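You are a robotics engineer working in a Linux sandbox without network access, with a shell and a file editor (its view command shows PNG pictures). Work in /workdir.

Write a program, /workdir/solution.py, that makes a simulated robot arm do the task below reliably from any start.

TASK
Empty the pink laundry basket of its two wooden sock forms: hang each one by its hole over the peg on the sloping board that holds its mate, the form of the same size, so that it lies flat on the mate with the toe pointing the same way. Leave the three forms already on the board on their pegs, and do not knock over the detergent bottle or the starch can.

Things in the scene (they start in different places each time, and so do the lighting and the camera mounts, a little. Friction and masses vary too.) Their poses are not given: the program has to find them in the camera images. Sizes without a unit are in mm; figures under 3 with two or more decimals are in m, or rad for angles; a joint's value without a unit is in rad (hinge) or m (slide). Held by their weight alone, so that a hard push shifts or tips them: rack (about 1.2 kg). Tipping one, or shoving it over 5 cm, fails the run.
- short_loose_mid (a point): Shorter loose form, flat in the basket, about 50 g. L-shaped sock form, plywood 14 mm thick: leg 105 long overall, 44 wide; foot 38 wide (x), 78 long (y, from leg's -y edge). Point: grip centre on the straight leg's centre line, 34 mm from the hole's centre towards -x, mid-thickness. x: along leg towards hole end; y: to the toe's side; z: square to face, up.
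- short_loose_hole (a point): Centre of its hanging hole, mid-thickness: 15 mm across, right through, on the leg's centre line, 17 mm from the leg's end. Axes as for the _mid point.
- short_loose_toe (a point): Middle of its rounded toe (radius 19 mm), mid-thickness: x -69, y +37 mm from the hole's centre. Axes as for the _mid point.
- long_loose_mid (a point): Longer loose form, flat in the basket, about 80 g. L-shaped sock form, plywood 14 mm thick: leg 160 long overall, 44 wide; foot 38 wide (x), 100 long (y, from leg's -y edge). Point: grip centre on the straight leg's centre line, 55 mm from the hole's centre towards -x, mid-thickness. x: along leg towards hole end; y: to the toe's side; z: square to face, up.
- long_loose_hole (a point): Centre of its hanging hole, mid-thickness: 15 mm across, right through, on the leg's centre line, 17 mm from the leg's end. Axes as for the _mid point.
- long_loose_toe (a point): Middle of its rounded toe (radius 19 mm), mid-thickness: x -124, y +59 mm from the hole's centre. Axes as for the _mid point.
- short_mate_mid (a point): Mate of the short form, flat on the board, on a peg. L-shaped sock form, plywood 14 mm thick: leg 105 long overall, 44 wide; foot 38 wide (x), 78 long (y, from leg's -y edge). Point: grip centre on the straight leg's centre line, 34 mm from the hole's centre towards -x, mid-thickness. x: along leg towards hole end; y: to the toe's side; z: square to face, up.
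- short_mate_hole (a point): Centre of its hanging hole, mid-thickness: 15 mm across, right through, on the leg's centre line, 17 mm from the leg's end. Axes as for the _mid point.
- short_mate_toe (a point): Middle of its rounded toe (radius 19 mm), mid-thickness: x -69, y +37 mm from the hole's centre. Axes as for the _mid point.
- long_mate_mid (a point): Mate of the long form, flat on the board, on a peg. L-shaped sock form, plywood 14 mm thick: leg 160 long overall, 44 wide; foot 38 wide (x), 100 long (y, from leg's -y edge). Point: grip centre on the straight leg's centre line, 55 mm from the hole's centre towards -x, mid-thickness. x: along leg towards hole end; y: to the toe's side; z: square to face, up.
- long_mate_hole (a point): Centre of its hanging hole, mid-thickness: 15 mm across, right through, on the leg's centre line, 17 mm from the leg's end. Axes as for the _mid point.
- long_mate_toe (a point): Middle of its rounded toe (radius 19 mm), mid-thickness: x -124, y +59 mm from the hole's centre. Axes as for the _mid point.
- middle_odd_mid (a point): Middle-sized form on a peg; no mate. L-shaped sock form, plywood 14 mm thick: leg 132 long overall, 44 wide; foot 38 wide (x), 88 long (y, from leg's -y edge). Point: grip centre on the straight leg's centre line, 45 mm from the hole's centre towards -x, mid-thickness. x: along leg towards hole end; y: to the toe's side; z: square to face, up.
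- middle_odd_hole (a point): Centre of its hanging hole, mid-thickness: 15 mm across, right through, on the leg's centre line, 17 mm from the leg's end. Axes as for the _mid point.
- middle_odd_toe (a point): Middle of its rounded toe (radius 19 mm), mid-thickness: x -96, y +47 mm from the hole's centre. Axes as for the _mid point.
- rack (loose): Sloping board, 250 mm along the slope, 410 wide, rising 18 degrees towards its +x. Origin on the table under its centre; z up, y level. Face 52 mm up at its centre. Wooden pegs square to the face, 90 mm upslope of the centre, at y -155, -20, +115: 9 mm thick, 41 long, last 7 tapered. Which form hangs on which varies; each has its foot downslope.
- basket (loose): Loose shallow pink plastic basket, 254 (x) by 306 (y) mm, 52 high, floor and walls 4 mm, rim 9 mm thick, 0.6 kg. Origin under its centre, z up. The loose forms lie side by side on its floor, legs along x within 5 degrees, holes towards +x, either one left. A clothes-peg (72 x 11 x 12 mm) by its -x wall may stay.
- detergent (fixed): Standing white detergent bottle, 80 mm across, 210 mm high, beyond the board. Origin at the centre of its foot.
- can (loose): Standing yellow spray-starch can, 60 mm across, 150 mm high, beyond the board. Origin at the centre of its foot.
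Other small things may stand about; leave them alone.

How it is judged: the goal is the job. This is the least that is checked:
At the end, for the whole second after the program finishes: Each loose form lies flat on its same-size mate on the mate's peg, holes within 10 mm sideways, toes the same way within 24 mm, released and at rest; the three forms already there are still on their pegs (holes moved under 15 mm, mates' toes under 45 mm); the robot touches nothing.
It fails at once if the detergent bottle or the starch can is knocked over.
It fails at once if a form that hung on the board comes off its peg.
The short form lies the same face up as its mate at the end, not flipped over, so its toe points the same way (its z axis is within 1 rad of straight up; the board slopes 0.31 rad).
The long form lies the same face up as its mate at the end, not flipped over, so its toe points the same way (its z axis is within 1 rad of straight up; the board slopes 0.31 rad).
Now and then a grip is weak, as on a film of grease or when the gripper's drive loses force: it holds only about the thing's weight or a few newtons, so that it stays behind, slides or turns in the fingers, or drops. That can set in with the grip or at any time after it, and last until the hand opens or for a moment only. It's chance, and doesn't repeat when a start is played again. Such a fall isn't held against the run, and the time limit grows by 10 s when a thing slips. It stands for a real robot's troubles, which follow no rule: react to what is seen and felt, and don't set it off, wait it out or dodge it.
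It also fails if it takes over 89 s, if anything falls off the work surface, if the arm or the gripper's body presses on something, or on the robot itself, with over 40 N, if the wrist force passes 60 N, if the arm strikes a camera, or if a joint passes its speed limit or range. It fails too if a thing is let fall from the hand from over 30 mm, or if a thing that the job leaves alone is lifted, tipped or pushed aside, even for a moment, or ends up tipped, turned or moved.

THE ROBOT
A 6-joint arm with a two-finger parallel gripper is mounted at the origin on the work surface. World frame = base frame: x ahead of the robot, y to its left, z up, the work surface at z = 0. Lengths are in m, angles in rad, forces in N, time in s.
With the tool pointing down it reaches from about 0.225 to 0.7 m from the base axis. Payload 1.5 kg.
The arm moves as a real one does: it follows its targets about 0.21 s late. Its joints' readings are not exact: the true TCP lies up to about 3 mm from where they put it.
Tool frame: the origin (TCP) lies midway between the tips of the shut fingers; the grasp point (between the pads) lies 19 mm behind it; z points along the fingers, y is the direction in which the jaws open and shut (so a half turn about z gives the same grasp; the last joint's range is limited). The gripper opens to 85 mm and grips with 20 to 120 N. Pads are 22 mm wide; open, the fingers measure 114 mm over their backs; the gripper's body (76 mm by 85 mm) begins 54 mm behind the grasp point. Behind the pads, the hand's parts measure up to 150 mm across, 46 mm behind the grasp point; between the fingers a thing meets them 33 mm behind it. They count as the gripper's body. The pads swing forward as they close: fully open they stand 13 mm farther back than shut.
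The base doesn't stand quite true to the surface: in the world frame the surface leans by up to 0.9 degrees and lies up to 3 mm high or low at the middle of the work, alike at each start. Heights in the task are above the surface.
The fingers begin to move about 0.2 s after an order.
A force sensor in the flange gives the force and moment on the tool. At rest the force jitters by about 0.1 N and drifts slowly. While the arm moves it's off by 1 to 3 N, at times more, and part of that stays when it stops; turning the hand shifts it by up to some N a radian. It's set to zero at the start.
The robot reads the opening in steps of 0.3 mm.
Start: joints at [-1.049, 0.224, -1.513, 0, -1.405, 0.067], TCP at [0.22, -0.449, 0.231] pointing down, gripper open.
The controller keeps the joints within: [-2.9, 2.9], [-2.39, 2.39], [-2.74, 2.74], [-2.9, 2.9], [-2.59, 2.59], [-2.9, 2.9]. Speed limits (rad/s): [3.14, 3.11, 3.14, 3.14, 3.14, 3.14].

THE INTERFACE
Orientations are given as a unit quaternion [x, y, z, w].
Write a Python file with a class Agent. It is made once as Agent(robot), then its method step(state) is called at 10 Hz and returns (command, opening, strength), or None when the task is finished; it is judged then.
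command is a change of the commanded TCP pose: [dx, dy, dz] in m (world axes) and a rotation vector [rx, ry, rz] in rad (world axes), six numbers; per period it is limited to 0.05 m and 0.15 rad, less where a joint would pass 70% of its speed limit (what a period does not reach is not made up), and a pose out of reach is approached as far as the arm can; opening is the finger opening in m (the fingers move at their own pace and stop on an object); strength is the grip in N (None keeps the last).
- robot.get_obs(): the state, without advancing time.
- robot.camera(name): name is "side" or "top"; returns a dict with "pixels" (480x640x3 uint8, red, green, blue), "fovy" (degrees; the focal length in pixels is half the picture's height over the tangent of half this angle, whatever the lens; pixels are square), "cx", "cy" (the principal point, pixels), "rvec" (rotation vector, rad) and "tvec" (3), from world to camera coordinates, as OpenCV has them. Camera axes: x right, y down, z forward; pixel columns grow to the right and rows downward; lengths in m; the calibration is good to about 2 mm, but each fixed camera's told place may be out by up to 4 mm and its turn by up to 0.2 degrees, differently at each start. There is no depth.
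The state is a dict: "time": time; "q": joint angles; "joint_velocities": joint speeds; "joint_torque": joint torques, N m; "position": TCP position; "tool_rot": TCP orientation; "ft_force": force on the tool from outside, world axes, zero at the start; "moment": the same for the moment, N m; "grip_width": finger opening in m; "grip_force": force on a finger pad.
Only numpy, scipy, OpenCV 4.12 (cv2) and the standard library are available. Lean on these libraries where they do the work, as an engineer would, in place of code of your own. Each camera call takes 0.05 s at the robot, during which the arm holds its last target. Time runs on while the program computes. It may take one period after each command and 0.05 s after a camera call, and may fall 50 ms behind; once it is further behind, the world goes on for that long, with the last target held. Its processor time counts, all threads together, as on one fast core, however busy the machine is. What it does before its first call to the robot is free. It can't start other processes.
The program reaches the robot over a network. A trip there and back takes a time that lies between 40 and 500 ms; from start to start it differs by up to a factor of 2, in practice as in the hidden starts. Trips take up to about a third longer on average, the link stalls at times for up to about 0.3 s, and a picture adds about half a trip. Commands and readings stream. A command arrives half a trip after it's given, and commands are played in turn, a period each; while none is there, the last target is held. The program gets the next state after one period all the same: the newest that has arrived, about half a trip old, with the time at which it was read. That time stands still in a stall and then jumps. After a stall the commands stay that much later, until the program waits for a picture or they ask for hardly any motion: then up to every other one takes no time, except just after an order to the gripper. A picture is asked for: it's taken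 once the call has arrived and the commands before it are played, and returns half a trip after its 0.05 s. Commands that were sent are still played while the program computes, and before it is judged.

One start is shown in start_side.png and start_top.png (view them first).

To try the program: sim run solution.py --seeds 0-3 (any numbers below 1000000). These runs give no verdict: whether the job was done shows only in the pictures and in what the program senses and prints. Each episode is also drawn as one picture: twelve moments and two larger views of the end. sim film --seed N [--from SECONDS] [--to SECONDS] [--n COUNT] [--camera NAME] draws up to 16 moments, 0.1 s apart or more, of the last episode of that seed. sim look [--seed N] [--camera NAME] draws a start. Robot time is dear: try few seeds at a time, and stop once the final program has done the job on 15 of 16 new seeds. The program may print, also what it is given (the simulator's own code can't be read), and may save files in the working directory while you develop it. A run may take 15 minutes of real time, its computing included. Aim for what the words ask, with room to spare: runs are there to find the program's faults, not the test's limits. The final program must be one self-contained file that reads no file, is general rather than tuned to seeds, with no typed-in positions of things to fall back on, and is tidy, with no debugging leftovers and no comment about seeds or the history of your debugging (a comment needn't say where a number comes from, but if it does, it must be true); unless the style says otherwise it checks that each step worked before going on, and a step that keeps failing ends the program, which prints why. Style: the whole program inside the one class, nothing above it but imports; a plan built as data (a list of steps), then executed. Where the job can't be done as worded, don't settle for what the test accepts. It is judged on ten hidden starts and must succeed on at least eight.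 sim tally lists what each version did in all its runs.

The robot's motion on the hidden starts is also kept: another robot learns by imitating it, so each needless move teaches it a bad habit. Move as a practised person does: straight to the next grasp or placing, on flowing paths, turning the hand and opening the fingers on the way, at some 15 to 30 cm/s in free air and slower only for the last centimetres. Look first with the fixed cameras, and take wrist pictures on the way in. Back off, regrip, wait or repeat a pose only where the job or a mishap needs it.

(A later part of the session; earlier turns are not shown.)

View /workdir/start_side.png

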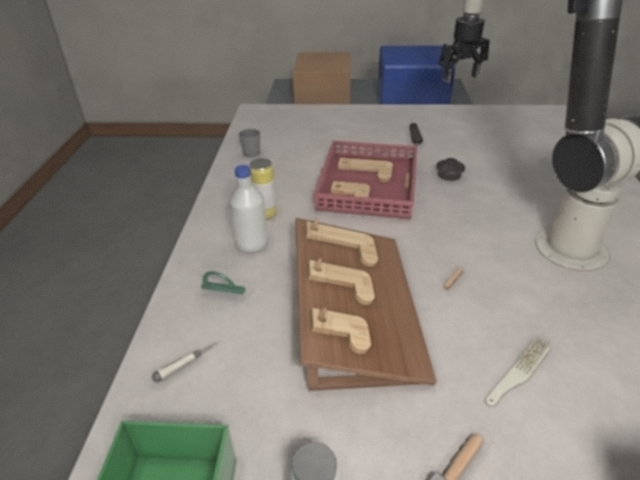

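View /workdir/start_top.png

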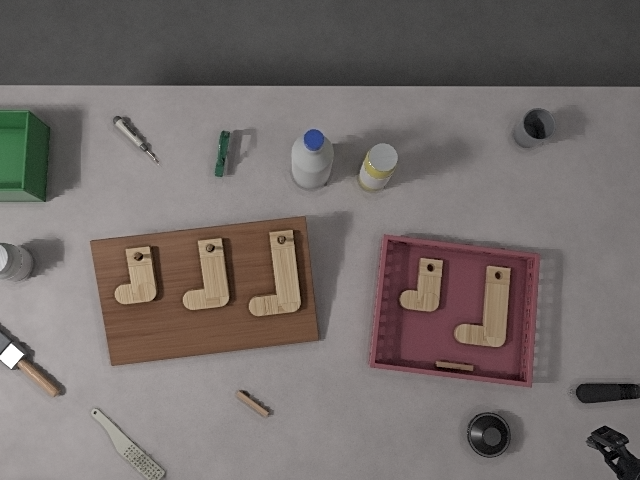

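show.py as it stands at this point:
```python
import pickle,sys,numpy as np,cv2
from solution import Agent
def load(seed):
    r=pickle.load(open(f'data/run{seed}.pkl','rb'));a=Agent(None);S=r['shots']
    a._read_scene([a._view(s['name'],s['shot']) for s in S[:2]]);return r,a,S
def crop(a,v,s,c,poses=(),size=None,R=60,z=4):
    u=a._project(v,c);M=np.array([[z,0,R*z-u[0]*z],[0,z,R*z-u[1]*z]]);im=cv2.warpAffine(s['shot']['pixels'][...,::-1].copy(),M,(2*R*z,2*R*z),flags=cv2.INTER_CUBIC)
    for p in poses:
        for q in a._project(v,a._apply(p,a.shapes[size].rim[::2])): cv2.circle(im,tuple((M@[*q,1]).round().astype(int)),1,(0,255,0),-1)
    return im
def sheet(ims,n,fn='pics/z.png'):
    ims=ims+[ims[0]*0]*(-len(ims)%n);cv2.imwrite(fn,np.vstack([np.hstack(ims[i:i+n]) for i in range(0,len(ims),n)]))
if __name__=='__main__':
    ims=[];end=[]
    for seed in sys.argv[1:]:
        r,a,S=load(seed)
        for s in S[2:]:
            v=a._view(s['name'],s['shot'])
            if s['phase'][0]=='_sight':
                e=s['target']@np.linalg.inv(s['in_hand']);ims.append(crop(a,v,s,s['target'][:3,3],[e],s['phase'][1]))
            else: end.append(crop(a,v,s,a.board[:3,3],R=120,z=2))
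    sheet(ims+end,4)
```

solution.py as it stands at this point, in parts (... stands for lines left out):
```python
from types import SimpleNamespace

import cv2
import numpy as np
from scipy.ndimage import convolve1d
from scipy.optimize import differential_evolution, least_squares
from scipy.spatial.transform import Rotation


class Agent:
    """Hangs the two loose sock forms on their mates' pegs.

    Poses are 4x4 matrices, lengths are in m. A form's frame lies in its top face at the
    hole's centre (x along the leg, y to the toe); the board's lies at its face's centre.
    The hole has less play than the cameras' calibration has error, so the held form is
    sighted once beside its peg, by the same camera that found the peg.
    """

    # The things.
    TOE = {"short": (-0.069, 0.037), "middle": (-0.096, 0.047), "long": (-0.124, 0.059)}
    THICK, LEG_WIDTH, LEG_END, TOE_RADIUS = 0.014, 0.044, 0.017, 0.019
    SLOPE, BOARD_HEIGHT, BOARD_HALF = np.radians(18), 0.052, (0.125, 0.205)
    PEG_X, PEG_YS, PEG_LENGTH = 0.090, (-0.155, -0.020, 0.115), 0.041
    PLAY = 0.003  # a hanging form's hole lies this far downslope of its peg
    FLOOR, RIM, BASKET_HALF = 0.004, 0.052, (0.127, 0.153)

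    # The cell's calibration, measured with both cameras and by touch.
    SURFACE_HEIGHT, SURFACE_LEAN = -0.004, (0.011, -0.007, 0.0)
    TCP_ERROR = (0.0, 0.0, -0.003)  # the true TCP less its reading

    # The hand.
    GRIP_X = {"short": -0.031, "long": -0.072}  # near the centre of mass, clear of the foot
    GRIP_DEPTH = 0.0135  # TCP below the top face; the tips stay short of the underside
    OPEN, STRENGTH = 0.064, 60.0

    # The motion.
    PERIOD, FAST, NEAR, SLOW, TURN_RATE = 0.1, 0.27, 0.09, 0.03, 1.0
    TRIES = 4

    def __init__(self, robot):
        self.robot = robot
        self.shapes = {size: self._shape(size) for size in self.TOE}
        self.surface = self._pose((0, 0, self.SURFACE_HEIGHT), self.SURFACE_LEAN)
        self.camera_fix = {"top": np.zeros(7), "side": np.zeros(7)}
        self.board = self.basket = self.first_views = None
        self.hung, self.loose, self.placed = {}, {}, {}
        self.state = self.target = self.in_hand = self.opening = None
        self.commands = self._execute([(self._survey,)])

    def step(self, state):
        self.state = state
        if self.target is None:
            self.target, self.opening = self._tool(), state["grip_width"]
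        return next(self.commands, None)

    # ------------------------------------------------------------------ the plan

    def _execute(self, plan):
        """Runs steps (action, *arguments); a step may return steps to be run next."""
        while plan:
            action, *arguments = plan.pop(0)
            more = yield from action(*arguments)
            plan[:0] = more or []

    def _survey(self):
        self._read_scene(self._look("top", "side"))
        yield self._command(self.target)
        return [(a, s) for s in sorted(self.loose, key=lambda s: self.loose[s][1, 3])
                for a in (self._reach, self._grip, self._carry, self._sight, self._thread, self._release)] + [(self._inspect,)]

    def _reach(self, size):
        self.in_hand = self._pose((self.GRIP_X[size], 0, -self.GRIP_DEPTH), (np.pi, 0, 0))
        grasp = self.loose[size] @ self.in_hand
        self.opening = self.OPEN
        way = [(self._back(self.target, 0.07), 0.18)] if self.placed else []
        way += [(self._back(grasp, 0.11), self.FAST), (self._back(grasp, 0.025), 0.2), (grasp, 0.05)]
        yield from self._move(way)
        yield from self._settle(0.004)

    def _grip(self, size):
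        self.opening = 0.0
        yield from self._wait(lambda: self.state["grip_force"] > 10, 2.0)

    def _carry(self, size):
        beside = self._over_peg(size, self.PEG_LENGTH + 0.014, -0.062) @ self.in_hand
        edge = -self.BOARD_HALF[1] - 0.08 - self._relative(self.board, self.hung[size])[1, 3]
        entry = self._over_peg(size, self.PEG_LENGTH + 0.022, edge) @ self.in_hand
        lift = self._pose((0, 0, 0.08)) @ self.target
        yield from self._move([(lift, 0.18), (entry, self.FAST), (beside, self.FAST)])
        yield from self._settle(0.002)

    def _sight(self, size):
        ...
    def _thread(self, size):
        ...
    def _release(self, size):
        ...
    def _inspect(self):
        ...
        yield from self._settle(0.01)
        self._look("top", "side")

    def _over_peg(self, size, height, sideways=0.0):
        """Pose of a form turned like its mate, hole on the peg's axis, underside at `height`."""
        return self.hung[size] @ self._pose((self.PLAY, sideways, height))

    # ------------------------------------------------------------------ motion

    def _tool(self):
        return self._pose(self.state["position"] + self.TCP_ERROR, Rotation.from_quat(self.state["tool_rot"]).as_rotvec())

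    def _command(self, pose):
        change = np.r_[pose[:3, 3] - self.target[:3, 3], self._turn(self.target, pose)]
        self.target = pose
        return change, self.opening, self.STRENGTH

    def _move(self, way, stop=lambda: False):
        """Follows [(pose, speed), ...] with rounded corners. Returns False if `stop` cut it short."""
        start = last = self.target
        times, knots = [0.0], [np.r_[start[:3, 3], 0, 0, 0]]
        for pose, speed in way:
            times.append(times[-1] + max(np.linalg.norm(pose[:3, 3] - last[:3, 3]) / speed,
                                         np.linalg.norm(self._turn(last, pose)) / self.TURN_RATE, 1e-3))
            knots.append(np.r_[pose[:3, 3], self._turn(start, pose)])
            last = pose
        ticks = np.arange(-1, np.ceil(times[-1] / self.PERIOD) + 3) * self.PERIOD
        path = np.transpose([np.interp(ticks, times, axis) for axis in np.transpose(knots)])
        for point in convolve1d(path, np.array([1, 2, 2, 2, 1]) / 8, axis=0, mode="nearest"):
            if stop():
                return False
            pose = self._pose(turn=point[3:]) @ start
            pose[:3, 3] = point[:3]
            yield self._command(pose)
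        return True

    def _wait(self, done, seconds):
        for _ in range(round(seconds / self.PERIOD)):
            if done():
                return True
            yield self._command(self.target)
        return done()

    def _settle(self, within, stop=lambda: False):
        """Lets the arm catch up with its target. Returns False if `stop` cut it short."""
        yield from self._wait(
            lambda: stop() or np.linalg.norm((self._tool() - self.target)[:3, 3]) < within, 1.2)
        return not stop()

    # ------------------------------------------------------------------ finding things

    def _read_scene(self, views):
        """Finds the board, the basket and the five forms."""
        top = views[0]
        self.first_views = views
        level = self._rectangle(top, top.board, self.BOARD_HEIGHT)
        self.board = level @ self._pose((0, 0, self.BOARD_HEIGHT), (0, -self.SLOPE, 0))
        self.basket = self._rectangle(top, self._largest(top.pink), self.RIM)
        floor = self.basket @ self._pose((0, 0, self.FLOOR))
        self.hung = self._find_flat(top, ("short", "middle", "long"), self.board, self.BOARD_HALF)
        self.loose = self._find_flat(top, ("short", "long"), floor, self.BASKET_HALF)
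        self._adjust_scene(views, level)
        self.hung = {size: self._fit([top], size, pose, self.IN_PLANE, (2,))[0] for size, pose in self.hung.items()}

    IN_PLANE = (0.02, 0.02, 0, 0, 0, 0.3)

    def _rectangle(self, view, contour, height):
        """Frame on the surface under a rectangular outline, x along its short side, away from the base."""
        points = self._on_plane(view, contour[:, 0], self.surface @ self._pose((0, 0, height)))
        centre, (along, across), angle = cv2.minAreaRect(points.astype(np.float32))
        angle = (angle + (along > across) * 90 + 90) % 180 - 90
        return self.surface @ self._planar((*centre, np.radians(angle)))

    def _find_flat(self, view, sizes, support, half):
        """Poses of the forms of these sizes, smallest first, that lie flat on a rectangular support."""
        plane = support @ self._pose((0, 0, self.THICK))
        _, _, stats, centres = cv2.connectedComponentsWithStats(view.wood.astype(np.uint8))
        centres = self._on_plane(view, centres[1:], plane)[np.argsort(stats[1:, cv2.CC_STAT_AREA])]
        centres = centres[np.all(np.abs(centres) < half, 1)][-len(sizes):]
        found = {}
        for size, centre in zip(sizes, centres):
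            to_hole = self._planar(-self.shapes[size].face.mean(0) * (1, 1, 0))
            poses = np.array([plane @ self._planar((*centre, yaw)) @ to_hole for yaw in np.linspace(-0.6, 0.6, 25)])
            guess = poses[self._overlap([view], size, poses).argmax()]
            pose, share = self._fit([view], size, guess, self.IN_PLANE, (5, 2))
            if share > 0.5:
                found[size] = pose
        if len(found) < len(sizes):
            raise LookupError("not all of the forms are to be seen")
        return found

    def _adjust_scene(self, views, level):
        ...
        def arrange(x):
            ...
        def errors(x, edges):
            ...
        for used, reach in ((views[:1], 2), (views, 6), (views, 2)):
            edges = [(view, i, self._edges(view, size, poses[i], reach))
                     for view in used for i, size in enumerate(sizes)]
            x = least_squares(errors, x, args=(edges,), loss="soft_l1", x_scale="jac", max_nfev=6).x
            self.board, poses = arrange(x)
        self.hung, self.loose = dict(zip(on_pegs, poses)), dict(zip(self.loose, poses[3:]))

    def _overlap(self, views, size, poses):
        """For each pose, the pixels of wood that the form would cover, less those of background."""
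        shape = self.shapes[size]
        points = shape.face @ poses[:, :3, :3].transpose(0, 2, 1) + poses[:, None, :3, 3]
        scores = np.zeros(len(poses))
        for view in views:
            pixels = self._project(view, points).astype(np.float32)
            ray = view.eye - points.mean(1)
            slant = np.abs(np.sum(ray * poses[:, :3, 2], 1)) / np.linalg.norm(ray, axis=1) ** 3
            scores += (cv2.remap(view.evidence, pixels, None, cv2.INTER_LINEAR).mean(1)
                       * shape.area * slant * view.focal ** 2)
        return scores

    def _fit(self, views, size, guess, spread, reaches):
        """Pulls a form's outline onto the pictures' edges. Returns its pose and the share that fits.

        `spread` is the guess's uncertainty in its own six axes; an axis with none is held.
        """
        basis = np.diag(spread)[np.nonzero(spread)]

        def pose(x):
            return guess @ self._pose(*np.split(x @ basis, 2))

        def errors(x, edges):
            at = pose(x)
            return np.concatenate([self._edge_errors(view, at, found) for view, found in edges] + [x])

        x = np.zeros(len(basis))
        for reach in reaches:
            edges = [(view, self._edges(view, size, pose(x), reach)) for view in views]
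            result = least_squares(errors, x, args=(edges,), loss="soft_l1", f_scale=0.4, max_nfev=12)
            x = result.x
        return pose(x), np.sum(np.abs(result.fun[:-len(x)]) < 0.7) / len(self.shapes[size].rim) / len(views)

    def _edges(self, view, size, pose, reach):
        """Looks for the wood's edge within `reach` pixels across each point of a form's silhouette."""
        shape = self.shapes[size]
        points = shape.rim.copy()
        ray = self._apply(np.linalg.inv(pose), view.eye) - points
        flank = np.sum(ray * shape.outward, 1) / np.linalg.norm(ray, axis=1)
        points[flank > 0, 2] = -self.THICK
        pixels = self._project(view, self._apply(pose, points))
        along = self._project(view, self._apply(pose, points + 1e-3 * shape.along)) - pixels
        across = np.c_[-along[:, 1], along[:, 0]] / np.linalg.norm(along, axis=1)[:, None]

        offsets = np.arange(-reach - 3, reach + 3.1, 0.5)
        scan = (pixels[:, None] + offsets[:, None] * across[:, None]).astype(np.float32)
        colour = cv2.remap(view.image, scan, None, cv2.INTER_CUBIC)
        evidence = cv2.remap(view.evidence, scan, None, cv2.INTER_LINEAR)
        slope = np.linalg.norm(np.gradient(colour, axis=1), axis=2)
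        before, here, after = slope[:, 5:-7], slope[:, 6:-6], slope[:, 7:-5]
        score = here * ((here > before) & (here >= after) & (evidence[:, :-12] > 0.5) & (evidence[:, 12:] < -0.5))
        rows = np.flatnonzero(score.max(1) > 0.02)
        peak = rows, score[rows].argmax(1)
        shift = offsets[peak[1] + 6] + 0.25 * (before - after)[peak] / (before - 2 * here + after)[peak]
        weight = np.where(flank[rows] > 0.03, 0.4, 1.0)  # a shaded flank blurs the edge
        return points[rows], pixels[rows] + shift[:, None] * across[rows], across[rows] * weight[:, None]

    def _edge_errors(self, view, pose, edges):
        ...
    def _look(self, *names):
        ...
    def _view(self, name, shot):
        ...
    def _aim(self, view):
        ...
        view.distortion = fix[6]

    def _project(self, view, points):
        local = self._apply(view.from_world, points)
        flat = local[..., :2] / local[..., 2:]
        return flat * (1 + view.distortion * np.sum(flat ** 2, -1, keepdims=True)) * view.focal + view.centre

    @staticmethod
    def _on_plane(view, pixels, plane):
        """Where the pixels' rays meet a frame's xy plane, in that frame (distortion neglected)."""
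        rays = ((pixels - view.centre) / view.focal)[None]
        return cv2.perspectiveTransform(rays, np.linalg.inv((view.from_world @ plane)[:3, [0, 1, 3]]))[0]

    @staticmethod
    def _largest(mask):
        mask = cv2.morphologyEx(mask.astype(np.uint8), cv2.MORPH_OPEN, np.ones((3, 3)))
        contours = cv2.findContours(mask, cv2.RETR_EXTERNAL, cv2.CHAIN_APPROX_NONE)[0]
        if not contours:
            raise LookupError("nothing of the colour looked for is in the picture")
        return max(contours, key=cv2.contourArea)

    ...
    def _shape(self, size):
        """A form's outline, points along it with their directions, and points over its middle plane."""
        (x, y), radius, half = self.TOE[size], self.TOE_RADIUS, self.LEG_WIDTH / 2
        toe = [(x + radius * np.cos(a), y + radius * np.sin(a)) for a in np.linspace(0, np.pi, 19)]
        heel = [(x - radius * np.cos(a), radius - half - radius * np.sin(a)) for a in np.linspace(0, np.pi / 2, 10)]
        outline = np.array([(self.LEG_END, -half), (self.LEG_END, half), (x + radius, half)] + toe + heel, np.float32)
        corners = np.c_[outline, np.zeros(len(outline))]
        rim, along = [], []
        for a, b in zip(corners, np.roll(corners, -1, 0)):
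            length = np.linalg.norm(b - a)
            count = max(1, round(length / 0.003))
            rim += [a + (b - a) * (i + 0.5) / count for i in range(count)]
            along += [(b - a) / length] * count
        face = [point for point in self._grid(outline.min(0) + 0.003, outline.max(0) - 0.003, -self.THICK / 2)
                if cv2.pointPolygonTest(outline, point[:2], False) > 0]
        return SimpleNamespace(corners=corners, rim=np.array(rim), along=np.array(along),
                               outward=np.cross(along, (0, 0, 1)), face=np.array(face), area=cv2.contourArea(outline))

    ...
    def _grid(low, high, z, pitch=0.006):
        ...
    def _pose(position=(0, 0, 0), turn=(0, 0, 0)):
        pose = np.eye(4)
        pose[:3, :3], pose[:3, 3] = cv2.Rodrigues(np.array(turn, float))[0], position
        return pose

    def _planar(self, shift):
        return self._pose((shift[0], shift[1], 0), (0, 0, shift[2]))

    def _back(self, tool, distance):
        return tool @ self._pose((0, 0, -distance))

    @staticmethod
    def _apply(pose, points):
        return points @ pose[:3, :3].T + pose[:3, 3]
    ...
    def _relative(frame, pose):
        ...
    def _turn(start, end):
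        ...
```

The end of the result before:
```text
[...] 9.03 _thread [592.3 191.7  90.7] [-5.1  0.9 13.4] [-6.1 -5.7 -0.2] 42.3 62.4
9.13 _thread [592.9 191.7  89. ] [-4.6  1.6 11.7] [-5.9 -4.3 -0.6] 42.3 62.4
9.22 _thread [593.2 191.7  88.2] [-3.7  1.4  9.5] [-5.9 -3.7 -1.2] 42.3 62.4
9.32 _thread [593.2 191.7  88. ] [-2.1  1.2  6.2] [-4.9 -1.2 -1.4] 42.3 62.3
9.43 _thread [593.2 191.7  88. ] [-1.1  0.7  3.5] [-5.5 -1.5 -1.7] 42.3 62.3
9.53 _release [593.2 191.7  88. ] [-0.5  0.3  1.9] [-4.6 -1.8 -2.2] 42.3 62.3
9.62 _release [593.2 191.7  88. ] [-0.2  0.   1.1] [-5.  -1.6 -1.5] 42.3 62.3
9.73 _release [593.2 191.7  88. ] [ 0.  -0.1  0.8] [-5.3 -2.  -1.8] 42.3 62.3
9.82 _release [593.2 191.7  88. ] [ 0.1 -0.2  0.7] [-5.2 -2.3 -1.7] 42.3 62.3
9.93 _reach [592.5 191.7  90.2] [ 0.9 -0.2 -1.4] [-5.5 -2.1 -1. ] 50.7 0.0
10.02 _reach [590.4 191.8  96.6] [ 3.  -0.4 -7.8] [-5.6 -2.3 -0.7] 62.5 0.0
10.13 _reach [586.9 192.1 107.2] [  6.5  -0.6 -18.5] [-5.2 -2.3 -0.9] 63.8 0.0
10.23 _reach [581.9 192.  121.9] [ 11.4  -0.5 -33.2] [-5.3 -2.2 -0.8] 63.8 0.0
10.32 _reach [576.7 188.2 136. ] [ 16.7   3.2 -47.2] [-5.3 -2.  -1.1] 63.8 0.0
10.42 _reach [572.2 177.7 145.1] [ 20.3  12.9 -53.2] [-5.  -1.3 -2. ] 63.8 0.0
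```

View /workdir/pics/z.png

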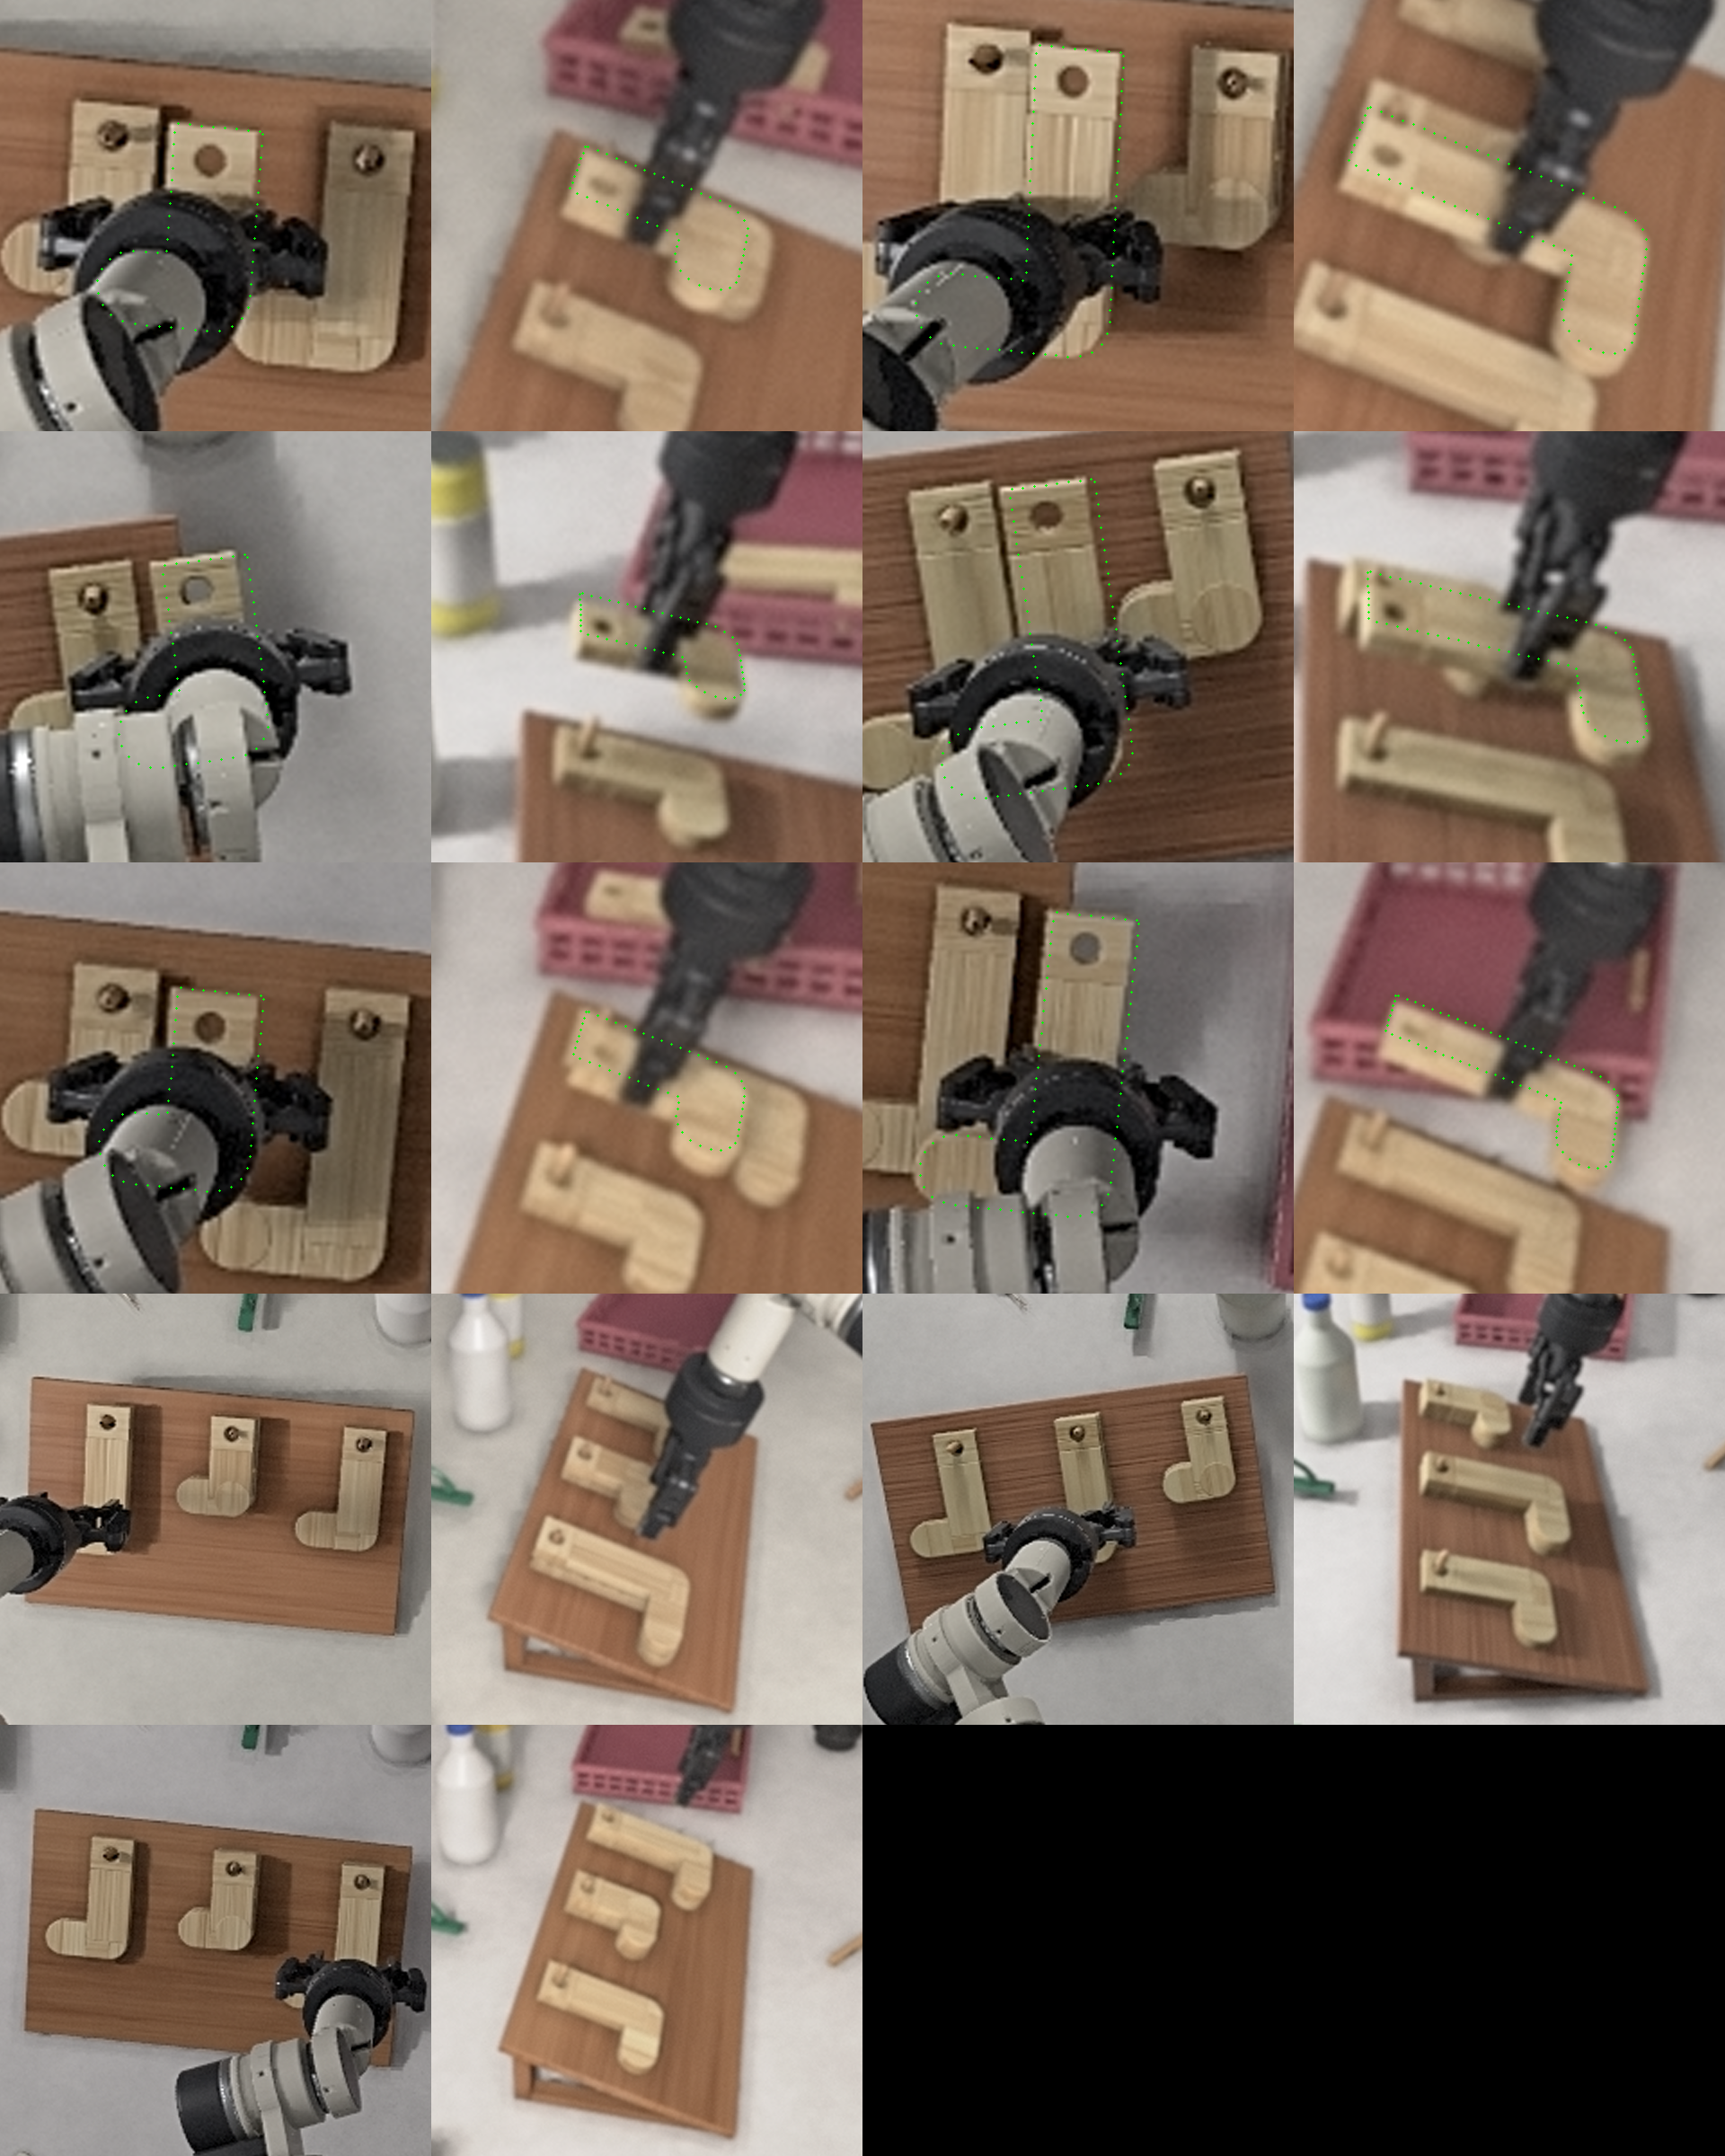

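```bash
cd /workdir; python3 - <<'E'
s=open('solution.py').read()
def cut(a,b,new):
    global s
    i=s.index(a);j=s.index(b,i);s=s[:i]+new+s[j:]
def rep(a,b):
    global s
    assert s.count(a)==1,a
    s=s.replace(a,b)
rep("from types import","from itertools import product\nfrom types import")
rep("TCP_ERROR = (0.0, 0.0, -0.003)","TCP_ERROR = (0.0, 0.002, -0.003)")
rep('''    IN_PLANE = (0.02, 0.02, 0, 0, 0, 0.3)

''','')
cut("    # The hand.","    def step",'''    # The hand.
    GRIP_X = {"short": -0.031, "long": -0.072}  # near the centre of mass, clear of the foot
    GRIP_DEPTH = 0.013  # TCP below the top face; the tips stay short of the underside
    PINCH = 0.008  # the middle of the pads' contact lies this far behind the TCP
    OPENINGS, STRENGTH, GENTLE = (0.064, 0.054), 50.0, 20.0

    # The motion: period (s), speeds (m/s) and turning rate (rad/s).
    PERIOD, FAST, BRISK, NEAR, SLOW, TURN_RATE = 0.1, 0.27, 0.18, 0.045, 0.03, 1.0

    IN_PLANE = (0.02, 0.02, 0, 0, 0, 0.3)  # spread of a guess for a form that lies flat
    TRIES = 4

    def __init__(self, robot):
        self.robot = robot
        self.shapes = {size: self._shape(size) for size in self.TOE}
        self.surface = self._pose((0, 0, self.SURFACE_HEIGHT), self.SURFACE_LEAN)
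        self.camera_fix = {"top": np.zeros(7), "side": np.zeros(7)}
        self.board = self.basket = None
        # Form poses by size: on the board at the start, yet to be hung, as first seen, and hung.
        self.hung, self.loose, self.origin, self.placed = {}, {}, {}, {}
        self.pegs = {}  # where each peg leaves its form's top face
        self.clutter = {}  # for each camera, the wood-coloured pixels that are no form
        self.mishaps = {}
        self.in_hand = None  # the tool's pose in the held form's frame
        self.state = self.target = self.opening = None
        self.strength = self.STRENGTH
        self.commands = self._execute([(self._survey,), (self._inspect,)])

''')
cut("    def _execute","    # ------------------------------------------------------------------ motion",'''    def _execute(self, plan):
        """Runs a list of steps (action, *arguments); a step may return steps to be run next."""
        try:
            while plan:
                action, *arguments = plan.pop(0)
                plan[:0] = (yield from action(*arguments)) or []
            print("Done: both forms lie on their mates.")
        except RuntimeError as reason:
            print(f"Stopped: {reason}.")

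    def _hanging(self, size):
        return [(action, size) for action in
                (self._reach, self._grip, self._carry, self._sight, self._thread, self._release)]

@@STEPS@@
''')
cut("    def _execute","@@STEPS@@",'''    def _execute(self, plan):
        """Runs a list of steps, each an action and the size of the form it is for.

        A step may return new steps: they are run next, in place of that form's remaining ones.
        """
        try:
            while plan:
                action, size = plan.pop(0)
                new = yield from (action(size) if size else action())
                if new is not None:
                    plan = new + [step for step in plan if size is None or step[1] != size]
            print("Done: both forms lie on their mates.")
        except RuntimeError as reason:
            print(f"Stopped: {reason}.")

    def _hanging(self, size, first=None):
        """The steps that hang one form, from the action `first` on."""
        actions = [self._reach, self._grip, self._carry, self._sight, self._thread, self._release]
        return [(action, size) for action in actions[actions.index(first or self._reach):]]

    def _mishap(self, size, what, remedy):
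        """Counts a mishap and returns the steps that mend it; ends the job if it keeps happening."""
        message = f"the {size} form {what}"
        self.mishaps[message] = self.mishaps.get(message, 0) + 1
        if self.mishaps[message] >= self.TRIES:
            raise RuntimeError(f"{message}, {self.TRIES} times")
        print(f"Mishap: {message}.")
        return [(remedy, size)]

''')
rep("[(self._survey,), (self._inspect,)]","[(self._survey, None), (self._inspect, None)]")
rep("@@STEPS@@",'''    # ------------------------------------------------------------------ the steps

    def _survey(self):
        """Finds everything and plans the job, the form nearer the hand first."""
        for tries_left in reversed(range(self.TRIES)):
            try:
                self._read_scene(self._look())
                break
            except RuntimeError:
                if not tries_left:
                    raise
                yield self._command(self.target)
        order = sorted(self.loose, key=lambda size: self._distance(self.loose[size], self.target))
        return [step for size in order for step in self._hanging(size)]

    def _reach(self, size):
        self.in_hand, opening = self._choose_grasp(size)
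        grasp = self.loose[size] @ self.in_hand
        above = self._back(grasp, 0.10)
        way = self._way_out()
        way += self._way_past_edge(way[-1][0] if way else self.target, above, self.PEG_LENGTH + 0.035)
        self.opening = opening
        way += [(above, self.FAST), (self._back(grasp, 0.025), self.BRISK), (grasp, self.NEAR)]
        bumped = self._pushed_by(14.0, -grasp[:3, 2])
        if not (yield from self._move(way, bumped, settle=0.005)):
            yield self._command(self._back(self._tool(), 0.005))
            return self._mishap(size, "was not reached, as the hand met something", self._find_again)

    def _grip(self, size):
        opening, self.opening = self.opening, 0.0
        firm = yield from self._wait(lambda: self.state["grip_force"] > self.STRENGTH / 3, 1.4)
        if not (firm and self._holding()):
            self.opening = opening
            return self._mishap(size, "was not gripped firmly", self._find_again)

    def _carry(self, size):
        beside = self._beside_peg(size)
        lift = self._back(self.target, 0.08)
        if self._relative(self.board, lift)[1, 3] > -self.BOARD_HALF[1] - 0.15:
            lift[2, 3] = max(lift[2, 3], beside[2, 3] + 0.01)
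        way = [(lift, self.BRISK)] + self._way_past_edge(beside, lift, self.PEG_LENGTH + 0.022) + [(beside, self.FAST)]
        snagged = self._pushed_by(35.0)
        if not (yield from self._move(way, lambda: not self._holding() or snagged(), settle=0.003)):
            if self._holding():
                yield self._command(self._tool())
                return self._mishap(size, "caught on something", self._set_down)
            return self._mishap(size, "slipped out of the hand", self._find_again)

    def _sight(self, size):
        """Measures how the form sits in the hand."""
        yield self._command(self.target)
        views = self._look(new=size)
        self.state = self.robot.get_obs()
        if not self._holding():
            return self._mishap(size, "slipped out of the hand", self._find_again)
        expected = self._tool() @ np.linalg.inv(self.in_hand)
        seen = self._find_held(views, size, expected)
        if seen is None:
            return self._mishap(size, "was not recognised in the hand", self._set_down)
        self.in_hand = self._relative(seen, self._tool())
        if abs(self._droop()) > 0.5:
            return self._mishap(size, "swung in the fingers", self._set_down)
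        if np.linalg.norm(self._turn(expected, seen)) > 0.15:
            return self._mishap(size, "turned in the fingers", self._present)

    def _thread(self, size):
        """Lowers the hole over the peg until the form all but rests on its mate."""
        rest = self.THICK + 0.001 + 0.012 * abs(self._droop())  # a slanted pad's corner reaches lower
        way = [(self._over_peg(size, height) @ self.in_hand, speed) for height, speed in
               ((self.PEG_LENGTH + 0.012, self.BRISK), (self.PEG_LENGTH - 0.009, self.SLOW), (rest, self.NEAR))]
        blocked = self._pushed_by(6.0, self.board[:3, 2])
        if (yield from self._move(way, lambda: not self._holding() or blocked(), settle=0.003)):
            return None
        yield self._command(self._tool())
        if not self._holding():
            return self._mishap(size, "slipped out of the hand", self._find_again)
        underside = self._relative(self.board, self.target @ np.linalg.inv(self.in_hand))[2, 3] - self.THICK
        if underside > self.PEG_LENGTH - 0.015:
            return self._mishap(size, "did not go onto its peg", self._present)

    def _release(self, size):
        yield from self._let_go(self.OPENINGS[0])
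        self.placed[size] = self._over_peg(size, self.THICK)
        del self.loose[size]

    def _inspect(self):
        """Draws the hand back and checks that both forms lie on their mates."""
        yield from self._move(self._way_out(), settle=0.03)
        views = self._look()
        for size in list(self.placed):
            if not self._seated(views, size):
                del self.placed[size]
                return self._mishap(size, "does not lie on its mate", self._find_again) + [(self._inspect, None)]

    # ------------------------------------------------------------------ the remedies

    def _present(self, size):
        """Brings the held form back beside its peg for a new sighting."""
        way = [(self._pose(0.018 * self.board[:3, 2]) @ self.target, 2 * self.NEAR), (self._beside_peg(size), self.BRISK)]
        yield from self._move(way, settle=0.003)
        return self._hanging(size, self._sight)

    def _set_down(self, size):
        """Lays the form back in the basket: lowest end first, then rolled flat in a gentle grip."""
        droop, corners = self._droop(), self.shapes[size].corners
        tilt = droop - np.clip(droop, -0.3, 0.3)  # the hand's own lean takes up the rest
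        low_end = (corners[:, 0].min() if droop > 0 else self.LEG_END, 0, -self.THICK)
        pinch = self._apply(self.in_hand, np.array([0, 0, -self.PINCH]))
        arc = [self._pose((0, 0, 0.002)) @ self.origin[size] @ self._pitch(low_end, -angle)
               @ self._pitch(pinch, angle - tilt) @ self.in_hand for angle in np.linspace(tilt, 0, 6)]
        up, above = self._pose((0, 0, 0.04)) @ self.target, self._pose((0, 0, 0.09)) @ arc[0]
        way = [(up, self.BRISK)] + self._way_past_edge(up, above, 0.11)
        way += [(above, self.FAST), (self._pose((0, 0, 0.015)) @ arc[0], self.BRISK)]
        if (yield from self._move(way, lambda: not self._holding())):
            self.strength = self.GENTLE
            pressed = self._pushed_by(18.0, self.surface[:3, 2])
            if not (yield from self._move([(pose, self.SLOW) for pose in arc], pressed, settle=0.003)):
                yield self._command(self._tool())
        return [(self._find_again, size)]

    def _find_again(self, size):
        """Opens the hand, draws it out of the cameras' way and looks where the form lies now."""
        yield from self._let_go(max(self.opening, self.OPENINGS[-1]))
        way = self._way_out()
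        bearing = np.arctan2(self.target[1, 3], self.target[0, 3])
        aside = self._pose((0.36 * np.cos(bearing), 0.36 * np.sin(bearing), 0.22), (np.pi, 0, 0))
        yield from self._move(way + [(aside, self.FAST)], settle=0.02)
        self.loose.pop(size, None)
        for _ in range(self.TRIES):
            views = self._look()
            self._track_others(views[0])
            if self._seated(views, size):
                self.placed[size] = self._over_peg(size, self.THICK)
                return []
            pose = self._find_fallen([self._news(view, size) for view in views], size)
            if pose is not None:
                self.loose[size] = pose
                return self._hanging(size)
        raise RuntimeError(f"the {size} form cannot be found again")

    # ------------------------------------------------------------------ poses and ways

    def _over_peg(self, size, height):
        """Pose of a form turned like its mate, its hole on the peg's axis, its underside at `height`."""
        pose = self.hung[size].copy()
        pose[:3, 3] = self.pegs[size] + height * pose[:3, 2]
        return pose

    def _beside_peg(self, size):
        """Tool pose just short of the peg, where the top camera sees the held form clear of its mate."""
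        height = self.PEG_LENGTH + 0.016
        parallax = height * (self.pegs[size][1] - self.top_eye[1]) / (self.top_eye[2] - self.pegs[size][2])
        return self._over_peg(size, height) @ self._pose((0, -0.062 - parallax, 0)) @ self.in_hand

    def _way_out(self):
        """The way back along the fingers, if they are down among things."""
        height = self._relative(self.surface, self.target)[2, 3]
        return [(self._back(self.target, 0.08), self.BRISK)] if height < 0.15 else []

    def _way_past_edge(self, inner, outer, height):
        """A waypoint that keeps a move between a pose over the board and one beyond it above the pegs."""
        edge = -self.BOARD_HALF[1] - 0.08
        waypoint = self._relative(self.board, inner)
        if not self._relative(self.board, outer)[1, 3] < edge < waypoint[1, 3] or waypoint[2, 3] > 0.15:
            return []
        waypoint[1:3, 3] = edge, height
        return [(self.board @ waypoint, self.FAST)]

    def _droop(self):
        """The angle by which the held form's foot hangs below square to the fingers."""
        return np.arctan2(-self.in_hand[0, 2], -self.in_hand[2, 2])

    def _choose_grasp(self, size):
        """The tool's pose on the leg, and the opening, nearest the usual ones that leave the hand room."""
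        form = self.loose[size]
        if form[2, 2] < 0.7:
            raise RuntimeError(f"the {size} form lies on edge or face down, and the hand cannot turn it over")
        if form[0, 0] < -0.6:
            raise RuntimeError(f"the {size} form lies turned too far round for the wrist")
        usual = self.GRIP_X[size]
        choices = product(np.arange(usual, 0.005, 0.008), self.OPENINGS, (0, 0.003), (0, -0.25, 0.25))
        for x, opening, shallower, lean in sorted(
                choices, key=lambda c: c[0] - c[1] + 5 * c[2] + 0.15 * abs(c[3])):
            grip = (self._pose((x, 0, shallower - self.GRIP_DEPTH), (np.pi, 0, 0))
                    @ self._pitch((0, 0, -self.PINCH), lean))
            hand = self._hand_points(opening)
            swept = np.vstack([self._apply(self._back(form @ grip, back), hand) for back in (0, 0.02, 0.04)])
            if self._clearance(swept, size).min() > 0:
                return grip, opening
        raise RuntimeError(f"the {size} form lies where the fingers have no room to grip it")

    def _hand_points(self, opening):
        """Points under the fingertips, the fingers' backs, the knuckles and the body, in the tool frame."""
        side = np.vstack([self._grid((-x, self.LEG_WIDTH / 2), (x, y), z, 0.004) for x, y, z in (
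            (0.012, opening / 2 + 0.009, -0.003), (0.014, opening / 2 + 0.017, -0.025),
            (0.020, 0.062, -0.050), (0.020, 0.075, -0.065), (0.038, 0.043, -0.073))])
        return np.vstack([side, side * (1, -1, 1)])

    def _clearance(self, points, size):
        """Each point's height above whatever lies under it, the form of this size aside."""
        def local(frame):
            return self._apply(np.linalg.inv(frame), points)

        basket, board = local(self.basket), local(self.board)
        outside = np.max(np.abs(basket[:, :2]) - self.BASKET_HALF, 1)
        gaps = [basket[:, 2] - np.select([outside < -0.010, outside < 0.005], [self.FLOOR, self.RIM]),
                np.where(np.all(np.abs(board[:, :2]) < self.BOARD_HALF, 1), board[:, 2], np.inf)]
        for y in self.PEG_YS:
            over = np.linalg.norm(board[:, :2] - (self.PEG_X, y), axis=1) < 0.008
            gaps.append(np.where(over, board[:, 2] - self.PEG_LENGTH, np.inf))
        for other, pose in self._others(size):
            form = local(pose)
            over = self.shapes[other].tree.query(form[:, :2], distance_upper_bound=0.005)[0] < np.inf
            gaps.append(np.where(over, form[:, 2], np.inf))
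        return np.min(gaps, 0)

    def _others(self, size):
        """Size and pose of every form but the loose one of this size."""
        return list(self.hung.items()) + [item for item in {**self.loose, **self.placed}.items() if item[0] != size]
''')
rep("from scipy.spatial.transform","from scipy.spatial import KDTree\nfrom scipy.spatial.transform")
rep("self.board = self.basket = None","self.board = self.basket = self.top_eye = None")
rep("self.opening, self.STRENGTH\n","self.opening, self.strength\n")
rep('''    def _move(self, way, stop=lambda: False):
        """Follows [(pose, speed), ...] with rounded corners. Returns False if `stop` cut it short."""
''','''    def _holding(self):
        return abs(self.state["grip_width"] - self.LEG_WIDTH) < 0.006

    def _pushed_by(self, newtons, direction=None):
        """A test of whether the wrist force has grown by this much, along `direction` if given."""
        before = self.state["ft_force"].copy()
        measure = np.linalg.norm if direction is None else direction.dot
        return lambda: measure(self.state["ft_force"] - before) > newtons

    def _let_go(self, opening):
        self.opening, self.strength = opening, self.STRENGTH
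        if not (yield from self._wait(lambda: self.state["grip_width"] > self.LEG_WIDTH + 0.005, 3.0)):
            raise RuntimeError("the hand does not open")

    def _move(self, way, stop=lambda: False, settle=np.inf):
        """Follows [(pose, speed), ...] with rounded corners, until the arm is within `settle` of the end.

        Returns False if `stop` cut the move short.
        """
''')
rep('''            yield self._command(pose)
        return True
''','''            yield self._command(pose)
        yield from self._wait(lambda: stop() or self._distance(self._tool(), self.target) < settle, 1.2)
        return not stop()
''')
cut("    def _settle","    # ------------------------------------------------------------------ finding","")
rep("        self.first_views = views\n","")
rep('''for size, pose in self.hung.items()}
''','''for size, pose in self.hung.items()}
        self.pegs = {size: pose[:3, 3] + self.PLAY * self.board[:3, 0] for size, pose in self.hung.items()}
        self.origin, self.top_eye = dict(self.loose), top.eye
        for view in views:
            self.clutter[view.name] = self._grow(view.wood & ~self._silhouette(view, self._others(None), 4), 2)
''')
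rep('''    def _overlap(self''','''    def _find_held(self, views, size, expected):
        """Pose of the form in the hand, where it may have turned about the pinch; None if not seen."""
        pinch = self._apply(self.in_hand, np.array([0, 0, -self.PINCH]))
        turns, shifts = np.array(list(product(np.linspace(-1.6, 1.6, 33), (-0.003, 0, 0.003)))).T
        poses = np.array([expected @ self._pitch(pinch, turn) @ self._pose((shift, 0, 0))
                          for turn, shift in zip(turns, shifts)])
        guess = poses[np.argmax(self._overlap(views, size, poses) - 150 * np.minimum(np.abs(turns), 0.4))]
        pose = self._fit(views, size, guess, (0.004, 0.004, 0.0005, 0.005, 0.02, 0.005), (5, 3, 2), hole=True)[0]
        pose, share = self._fit(views[:1], size, pose, (0.004, 0.004, 0, 0, 0, 0), (2,), hole=True)
        return pose if share > 0.12 or abs(np.linalg.norm(self._turn(expected, pose))) > 0.5 else None

    def _find_fallen(self, views, size):
        """Pose of a form that may lie anyhow, from the wood that is new in the pictures; None if not seen."""
        top, shape = views[0], self.shapes[size]
        blob = cv2.moments(self._largest(top.evidence > 0))
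        if blob["m00"] < 100:
            return None
        pixel = np.array([[blob["m10"], blob["m01"]]]) / blob["m00"]
        ground = self._apply(self.surface, np.append(self._on_plane(top, pixel, self.surface), 0))
        ray = (top.eye - ground) / (top.eye - ground)[2]
        # The basket's wall or the board may hide part of it from the side camera.
        lenient = [top, SimpleNamespace(**{**vars(views[1]), "evidence": np.maximum(views[1].evidence, -0.4)})]

        def poses(x, flip):
            """Columns of x: shift in x and y, height, yaw, and tilt about x and y."""
            result = np.tile(np.eye(4), (x.shape[1], 1, 1))
            turn = Rotation.from_euler("zxy", x[3:].T) * Rotation.from_rotvec((flip, 0, 0))
            result[:, :3, :3] = turn.as_matrix()
            result[:, :3, 3] = ground + x[2][:, None] * ray - turn.apply(shape.face.mean(0))
            result[:, :2, 3] += x[:2].T
            return result

        bounds = [(-0.04, 0.04)] * 2 + [(0.005, 0.14), (-np.pi, np.pi)] + [(-0.8, 0.8)] * 2
        found = []
        for flip in (0, 0, np.pi):
            best = differential_evolution(lambda x: -self._overlap(lenient, size, poses(x, flip)), bounds, maxiter=50,
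                                          polish=False, vectorized=True, updating="deferred").x
            found.append(self._fit(views, size, poses(best[:, None], flip)[0], (0.01,) * 3 + (0.2,) * 3, (5, 3, 2, 2)))
        pose, share = max(found, key=lambda item: item[1])
        return self._settled(top, size, pose) if share > 0.2 else None

    def _settled(self, top, size, pose):
        """The pose laid exactly flat if it is nearly so on the table, the basket's floor or the board."""
        for support in (self.surface, self.basket @ self._pose((0, 0, self.FLOOR)), self.board):
            plane = support @ self._pose((0, 0, self.THICK))
            local = self._relative(plane, pose)
            heights = self._apply(local, self.shapes[size].corners)[:, 2]
            flat = plane @ self._planar((*local[:2, 3], np.arctan2(local[1, 0], local[0, 0])))
            free = self._clearance(self._apply(flat, self.shapes[size].face), size) - self.THICK / 2
            if local[2, 2] > 0 and np.abs(heights).max() < 0.007 and abs(np.median(free)) < 0.001:
                return self._fit([top], size, flat, self.IN_PLANE, (3, 2))[0]
        return pose

    def _track_others(self, top):
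        """Follows forms that a falling one may have nudged."""
        for poses in (self.hung, self.loose):
            for size in poses.keys() - self.placed.keys():
                pose, share = self._fit([top], size, poses[size], self.IN_PLANE, (6, 3, 2))
                if share > 0.7:
                    poses[size] = pose

    def _seated(self, views, size):
        """Whether the side camera sees wood on top of the mate, and the top camera none sticking out."""
        top, side = (self._news(view, size) for view in views)
        stack = [(size, self._over_peg(size, self.THICK))]
        upper = self._silhouette(side, stack, 0) & ~self._silhouette(side, self._others(size), 1)
        around = self._silhouette(top, stack, 15) & ~self._silhouette(top, stack, 2)
        return views[1].evidence[upper].mean() > 0.2 and np.sum(top.evidence[around] > 0) < 80

    def _overlap(self''')
rep("def _fit(self, views, size, guess, spread, reaches):","def _fit(self, views, size, guess, spread, reaches, hole=False):")
rep("self._edges(view, size, pose(x), reach))","self._edges(view, size, pose(x), reach, hole))")
rep("def _edges(self, view, size, pose, reach):","def _edges(self, view, size, pose, reach, hole=False):")
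rep("np.flatnonzero(score.max(1) > 0.02)","np.flatnonzero((score.max(1) > 0.02) & (hole | shape.outer))")
rep("an axis with none is held.\n","an axis with none is held.\n        The hole's edge is used too if `hole` is set.\n")
cut("    def _look","    def _view",'''    def _look(self):
        return [self._view(name, self.robot.camera(name)) for name in ("top", "side")]

    def _news(self, view, size):
        """The view without the evidence of wood that things other than this loose form explain."""
        known = self.clutter[view.name] | self._silhouette(view, self._others(size), 2)
        return SimpleNamespace(**{**vars(view), "evidence": view.evidence * ~(known & view.wood)})

    def _silhouette(self, view, forms, margin):
        """Mask of the pixels that these (size, pose) forms cover, grown by a margin."""
        mask = np.zeros(view.wood.shape, np.uint8)
        for (size, pose), depth in product(forms, np.linspace(0, self.THICK, 5)):
            pixels = self._project(view, self._apply(pose, self.shapes[size].corners - (0, 0, depth)))
            cv2.fillPoly(mask, [pixels.round().astype(np.int32)], 1)
        return self._grow(mask, margin)

    @staticmethod
    def _grow(mask, margin):
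        return cv2.dilate(mask.astype(np.uint8), np.ones((2 * margin + 1,) * 2, np.uint8)) > 0

''')
rep("views = self._look(new=size)","views = [self._news(view, size) for view in self._look()]")
s=s.replace("LookupError","RuntimeError")
cut("        face = [point","    @staticmethod\n    def _grid",'''        outer = np.arange(len(rim) + 16) < len(rim)
        for angle in np.linspace(0, 2 * np.pi, 16, endpoint=False):
            rim.append(self.HOLE_RADIUS * np.array([np.cos(angle), np.sin(angle), 0]))
            along.append((np.sin(angle), -np.cos(angle), 0))
        grid = self._grid(outline.min(0) + 0.003, outline.max(0) - 0.003, -self.THICK / 2)
        face = grid[[cv2.pointPolygonTest(outline, point[:2], False) > 0 for point in grid]]
        return SimpleNamespace(corners=corners, rim=np.array(rim), outer=outer, along=np.array(along),
                               outward=np.cross(along, (0, 0, 1)), face=face, tree=KDTree(face[:, :2]),
                               area=cv2.contourArea(outline))

''')
rep("THICK, LEG_WIDTH, LEG_END, TOE_RADIUS = 0.014, 0.044, 0.017, 0.019","THICK, LEG_WIDTH, LEG_END, TOE_RADIUS, HOLE_RADIUS = 0.014, 0.044, 0.017, 0.019, 0.0075")
rep('''    def _back(self''','''    def _pitch(self, point, angle):
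        """A turn about the y axis through a point."""
        return self._pose(point, (0, angle, 0)) @ self._pose(np.negative(point))

    @staticmethod
    def _distance(one, other):
        return np.linalg.norm(one[:3, 3] - other[:3, 3])

    def _back(self''')
rep("abs(np.linalg.norm(self._turn(expected, pose)))","np.linalg.norm(self._turn(expected, pose))")
open('solution.py','w').write(s)
E
cat > chk.py <<'E'
from show import *
import time
np.set_printoptions(precision=1,suppress=True,linewidth=170)
ims=[]
for seed in sys.argv[1:]:
    r,a,S=load(seed)
    v0=[a._view(s['name'],s['shot']) for s in S[:2]]
    assert not any(a._seated(v0,k) for k in a.loose)
    last=None
    for pair in zip(S[2::2],S[3::2]):
        s=pair[0];vs=[a._view(q['name'],q['shot']) for q in pair];k=s['phase'][-1]
        if last and last!=k and last in a.loose: a.placed[last]=a._over_peg(last,a.THICK);del a.loose[last]
        last=k
        if s['phase'][0]=='_sight':
            a.in_hand=s['in_hand'];e=s['target']@np.linalg.inv(a.in_hand);nv=[a._news(v,k) for v in vs];p=a._find_held(nv,k,e)
            if p is None: print(seed,k,'NONE');p=e
            d=a._relative(e,p)
            L=[l for l in r['log'] if l[3]==('_thread',k)];F=np.array([l[0]['ft_force'] for l in L]) if L else np.zeros((1,3));F=(F-F[0])@a.board[:3,:3]
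            print(seed,k,d[:3,3]*1e3,np.degrees(a._turn(np.eye(4),d)),'share %.2f'%a._fit(nv[:1],k,p,(.004,.004,0,0,0,0),(2,),True)[1],'thread F',F[abs(F).argmax(0),[0,1,2]])
        elif s['phase'][0]=='_inspect':
            print(seed,'seated',[bool(a._seated(vs,k)) for k in a.placed]);ims+=[crop(a,v,q,a.board[:3,3]+[.03,0,.02],R=110,z=2) for v,q in zip(vs,pair)]
sheet(ims,4)
E
python3 chk.py 0 1 2
cat > ff.py <<'E'
from show import *
import time
np.set_printoptions(precision=1,suppress=True,linewidth=170)
for seed in sys.argv[1:]:
    r,a,S=load(seed);vs=[a._view(s['name'],s['shot']) for s in S[:2]]
    for k in a.loose:
        t=time.process_time();p=a._find_fallen([a._news(v,k) for v in vs],k);d=a._relative(a.loose[k],p);t1=time.process_time();g,o=a._choose_grasp(k)
        print(seed,k,d[:3,3]*1e3,np.degrees(a._turn(np.eye(4),d)),round(t1-t,2),g[:3,3]*1e3,o,round(time.process_time()-t1,3))
E
OPENBLAS_NUM_THREADS=1 python3 ff.py 0 1 2
```

```text
0 short [-1.2  2.2  6.1] [ 0.  -6.3  0. ] share 0.27 thread F [ 0.7 -4.   1.8]
0 long [-1.   5.2 -0. ] [-0.   0.5 -0.1] share 0.36 thread F [1.7 1.9 1.4]
0 seated [True, False]
1 short [-24.5   2.3  22.3] [  0.  -69.2   0. ] share 0.01 thread F [-1.   1.2 -1.4]
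1 long [-0.2  3.3 -0.2] [ 0.1 -0.7  0. ] share 0.28 thread F [-1.5 -4.9  2.4]
1 seated [False, False]
2 short [-31.7   0.1  22.1] [  0.  -84.3  -0. ] share 0.02 thread F [-0.8  0.9 -1.4]
2 long [ 0.2  3.4 -2.1] [-0.   0.3 -0.4] share 0.37 thread F [ 4.   2.1 17.1]
2 seated [True, False]
0 short [-0.1 -0.1  0. ] [-0.   0.  -0.1] 0.36 [-31.   0. -13.] 0.064 0.003
0 long [ 0.1 -0.2  0. ] [ 0. -0. -0.] 0.54 [-72.   0. -13.] 0.064 0.003
1 short [-0.5 -0.3  4.2] [10.2 -0.9  0.1] 0.38 [-31.   0. -13.] 0.064 0.003
1 long [ 0.  -0.2  0. ] [-0.  -0.  -0.1] 0.54 [-72.   0. -13.] 0.064 0.003
2 short [-0.  0. -0.] [ 0. -0.  0.] 0.39 [-31.   0. -13.] 0.064 0.003
2 long [-0.1 -0.1 -0. ] [-0. -0. -0.] 0.55 [-72.   0. -13.] 0.064 0.003
```

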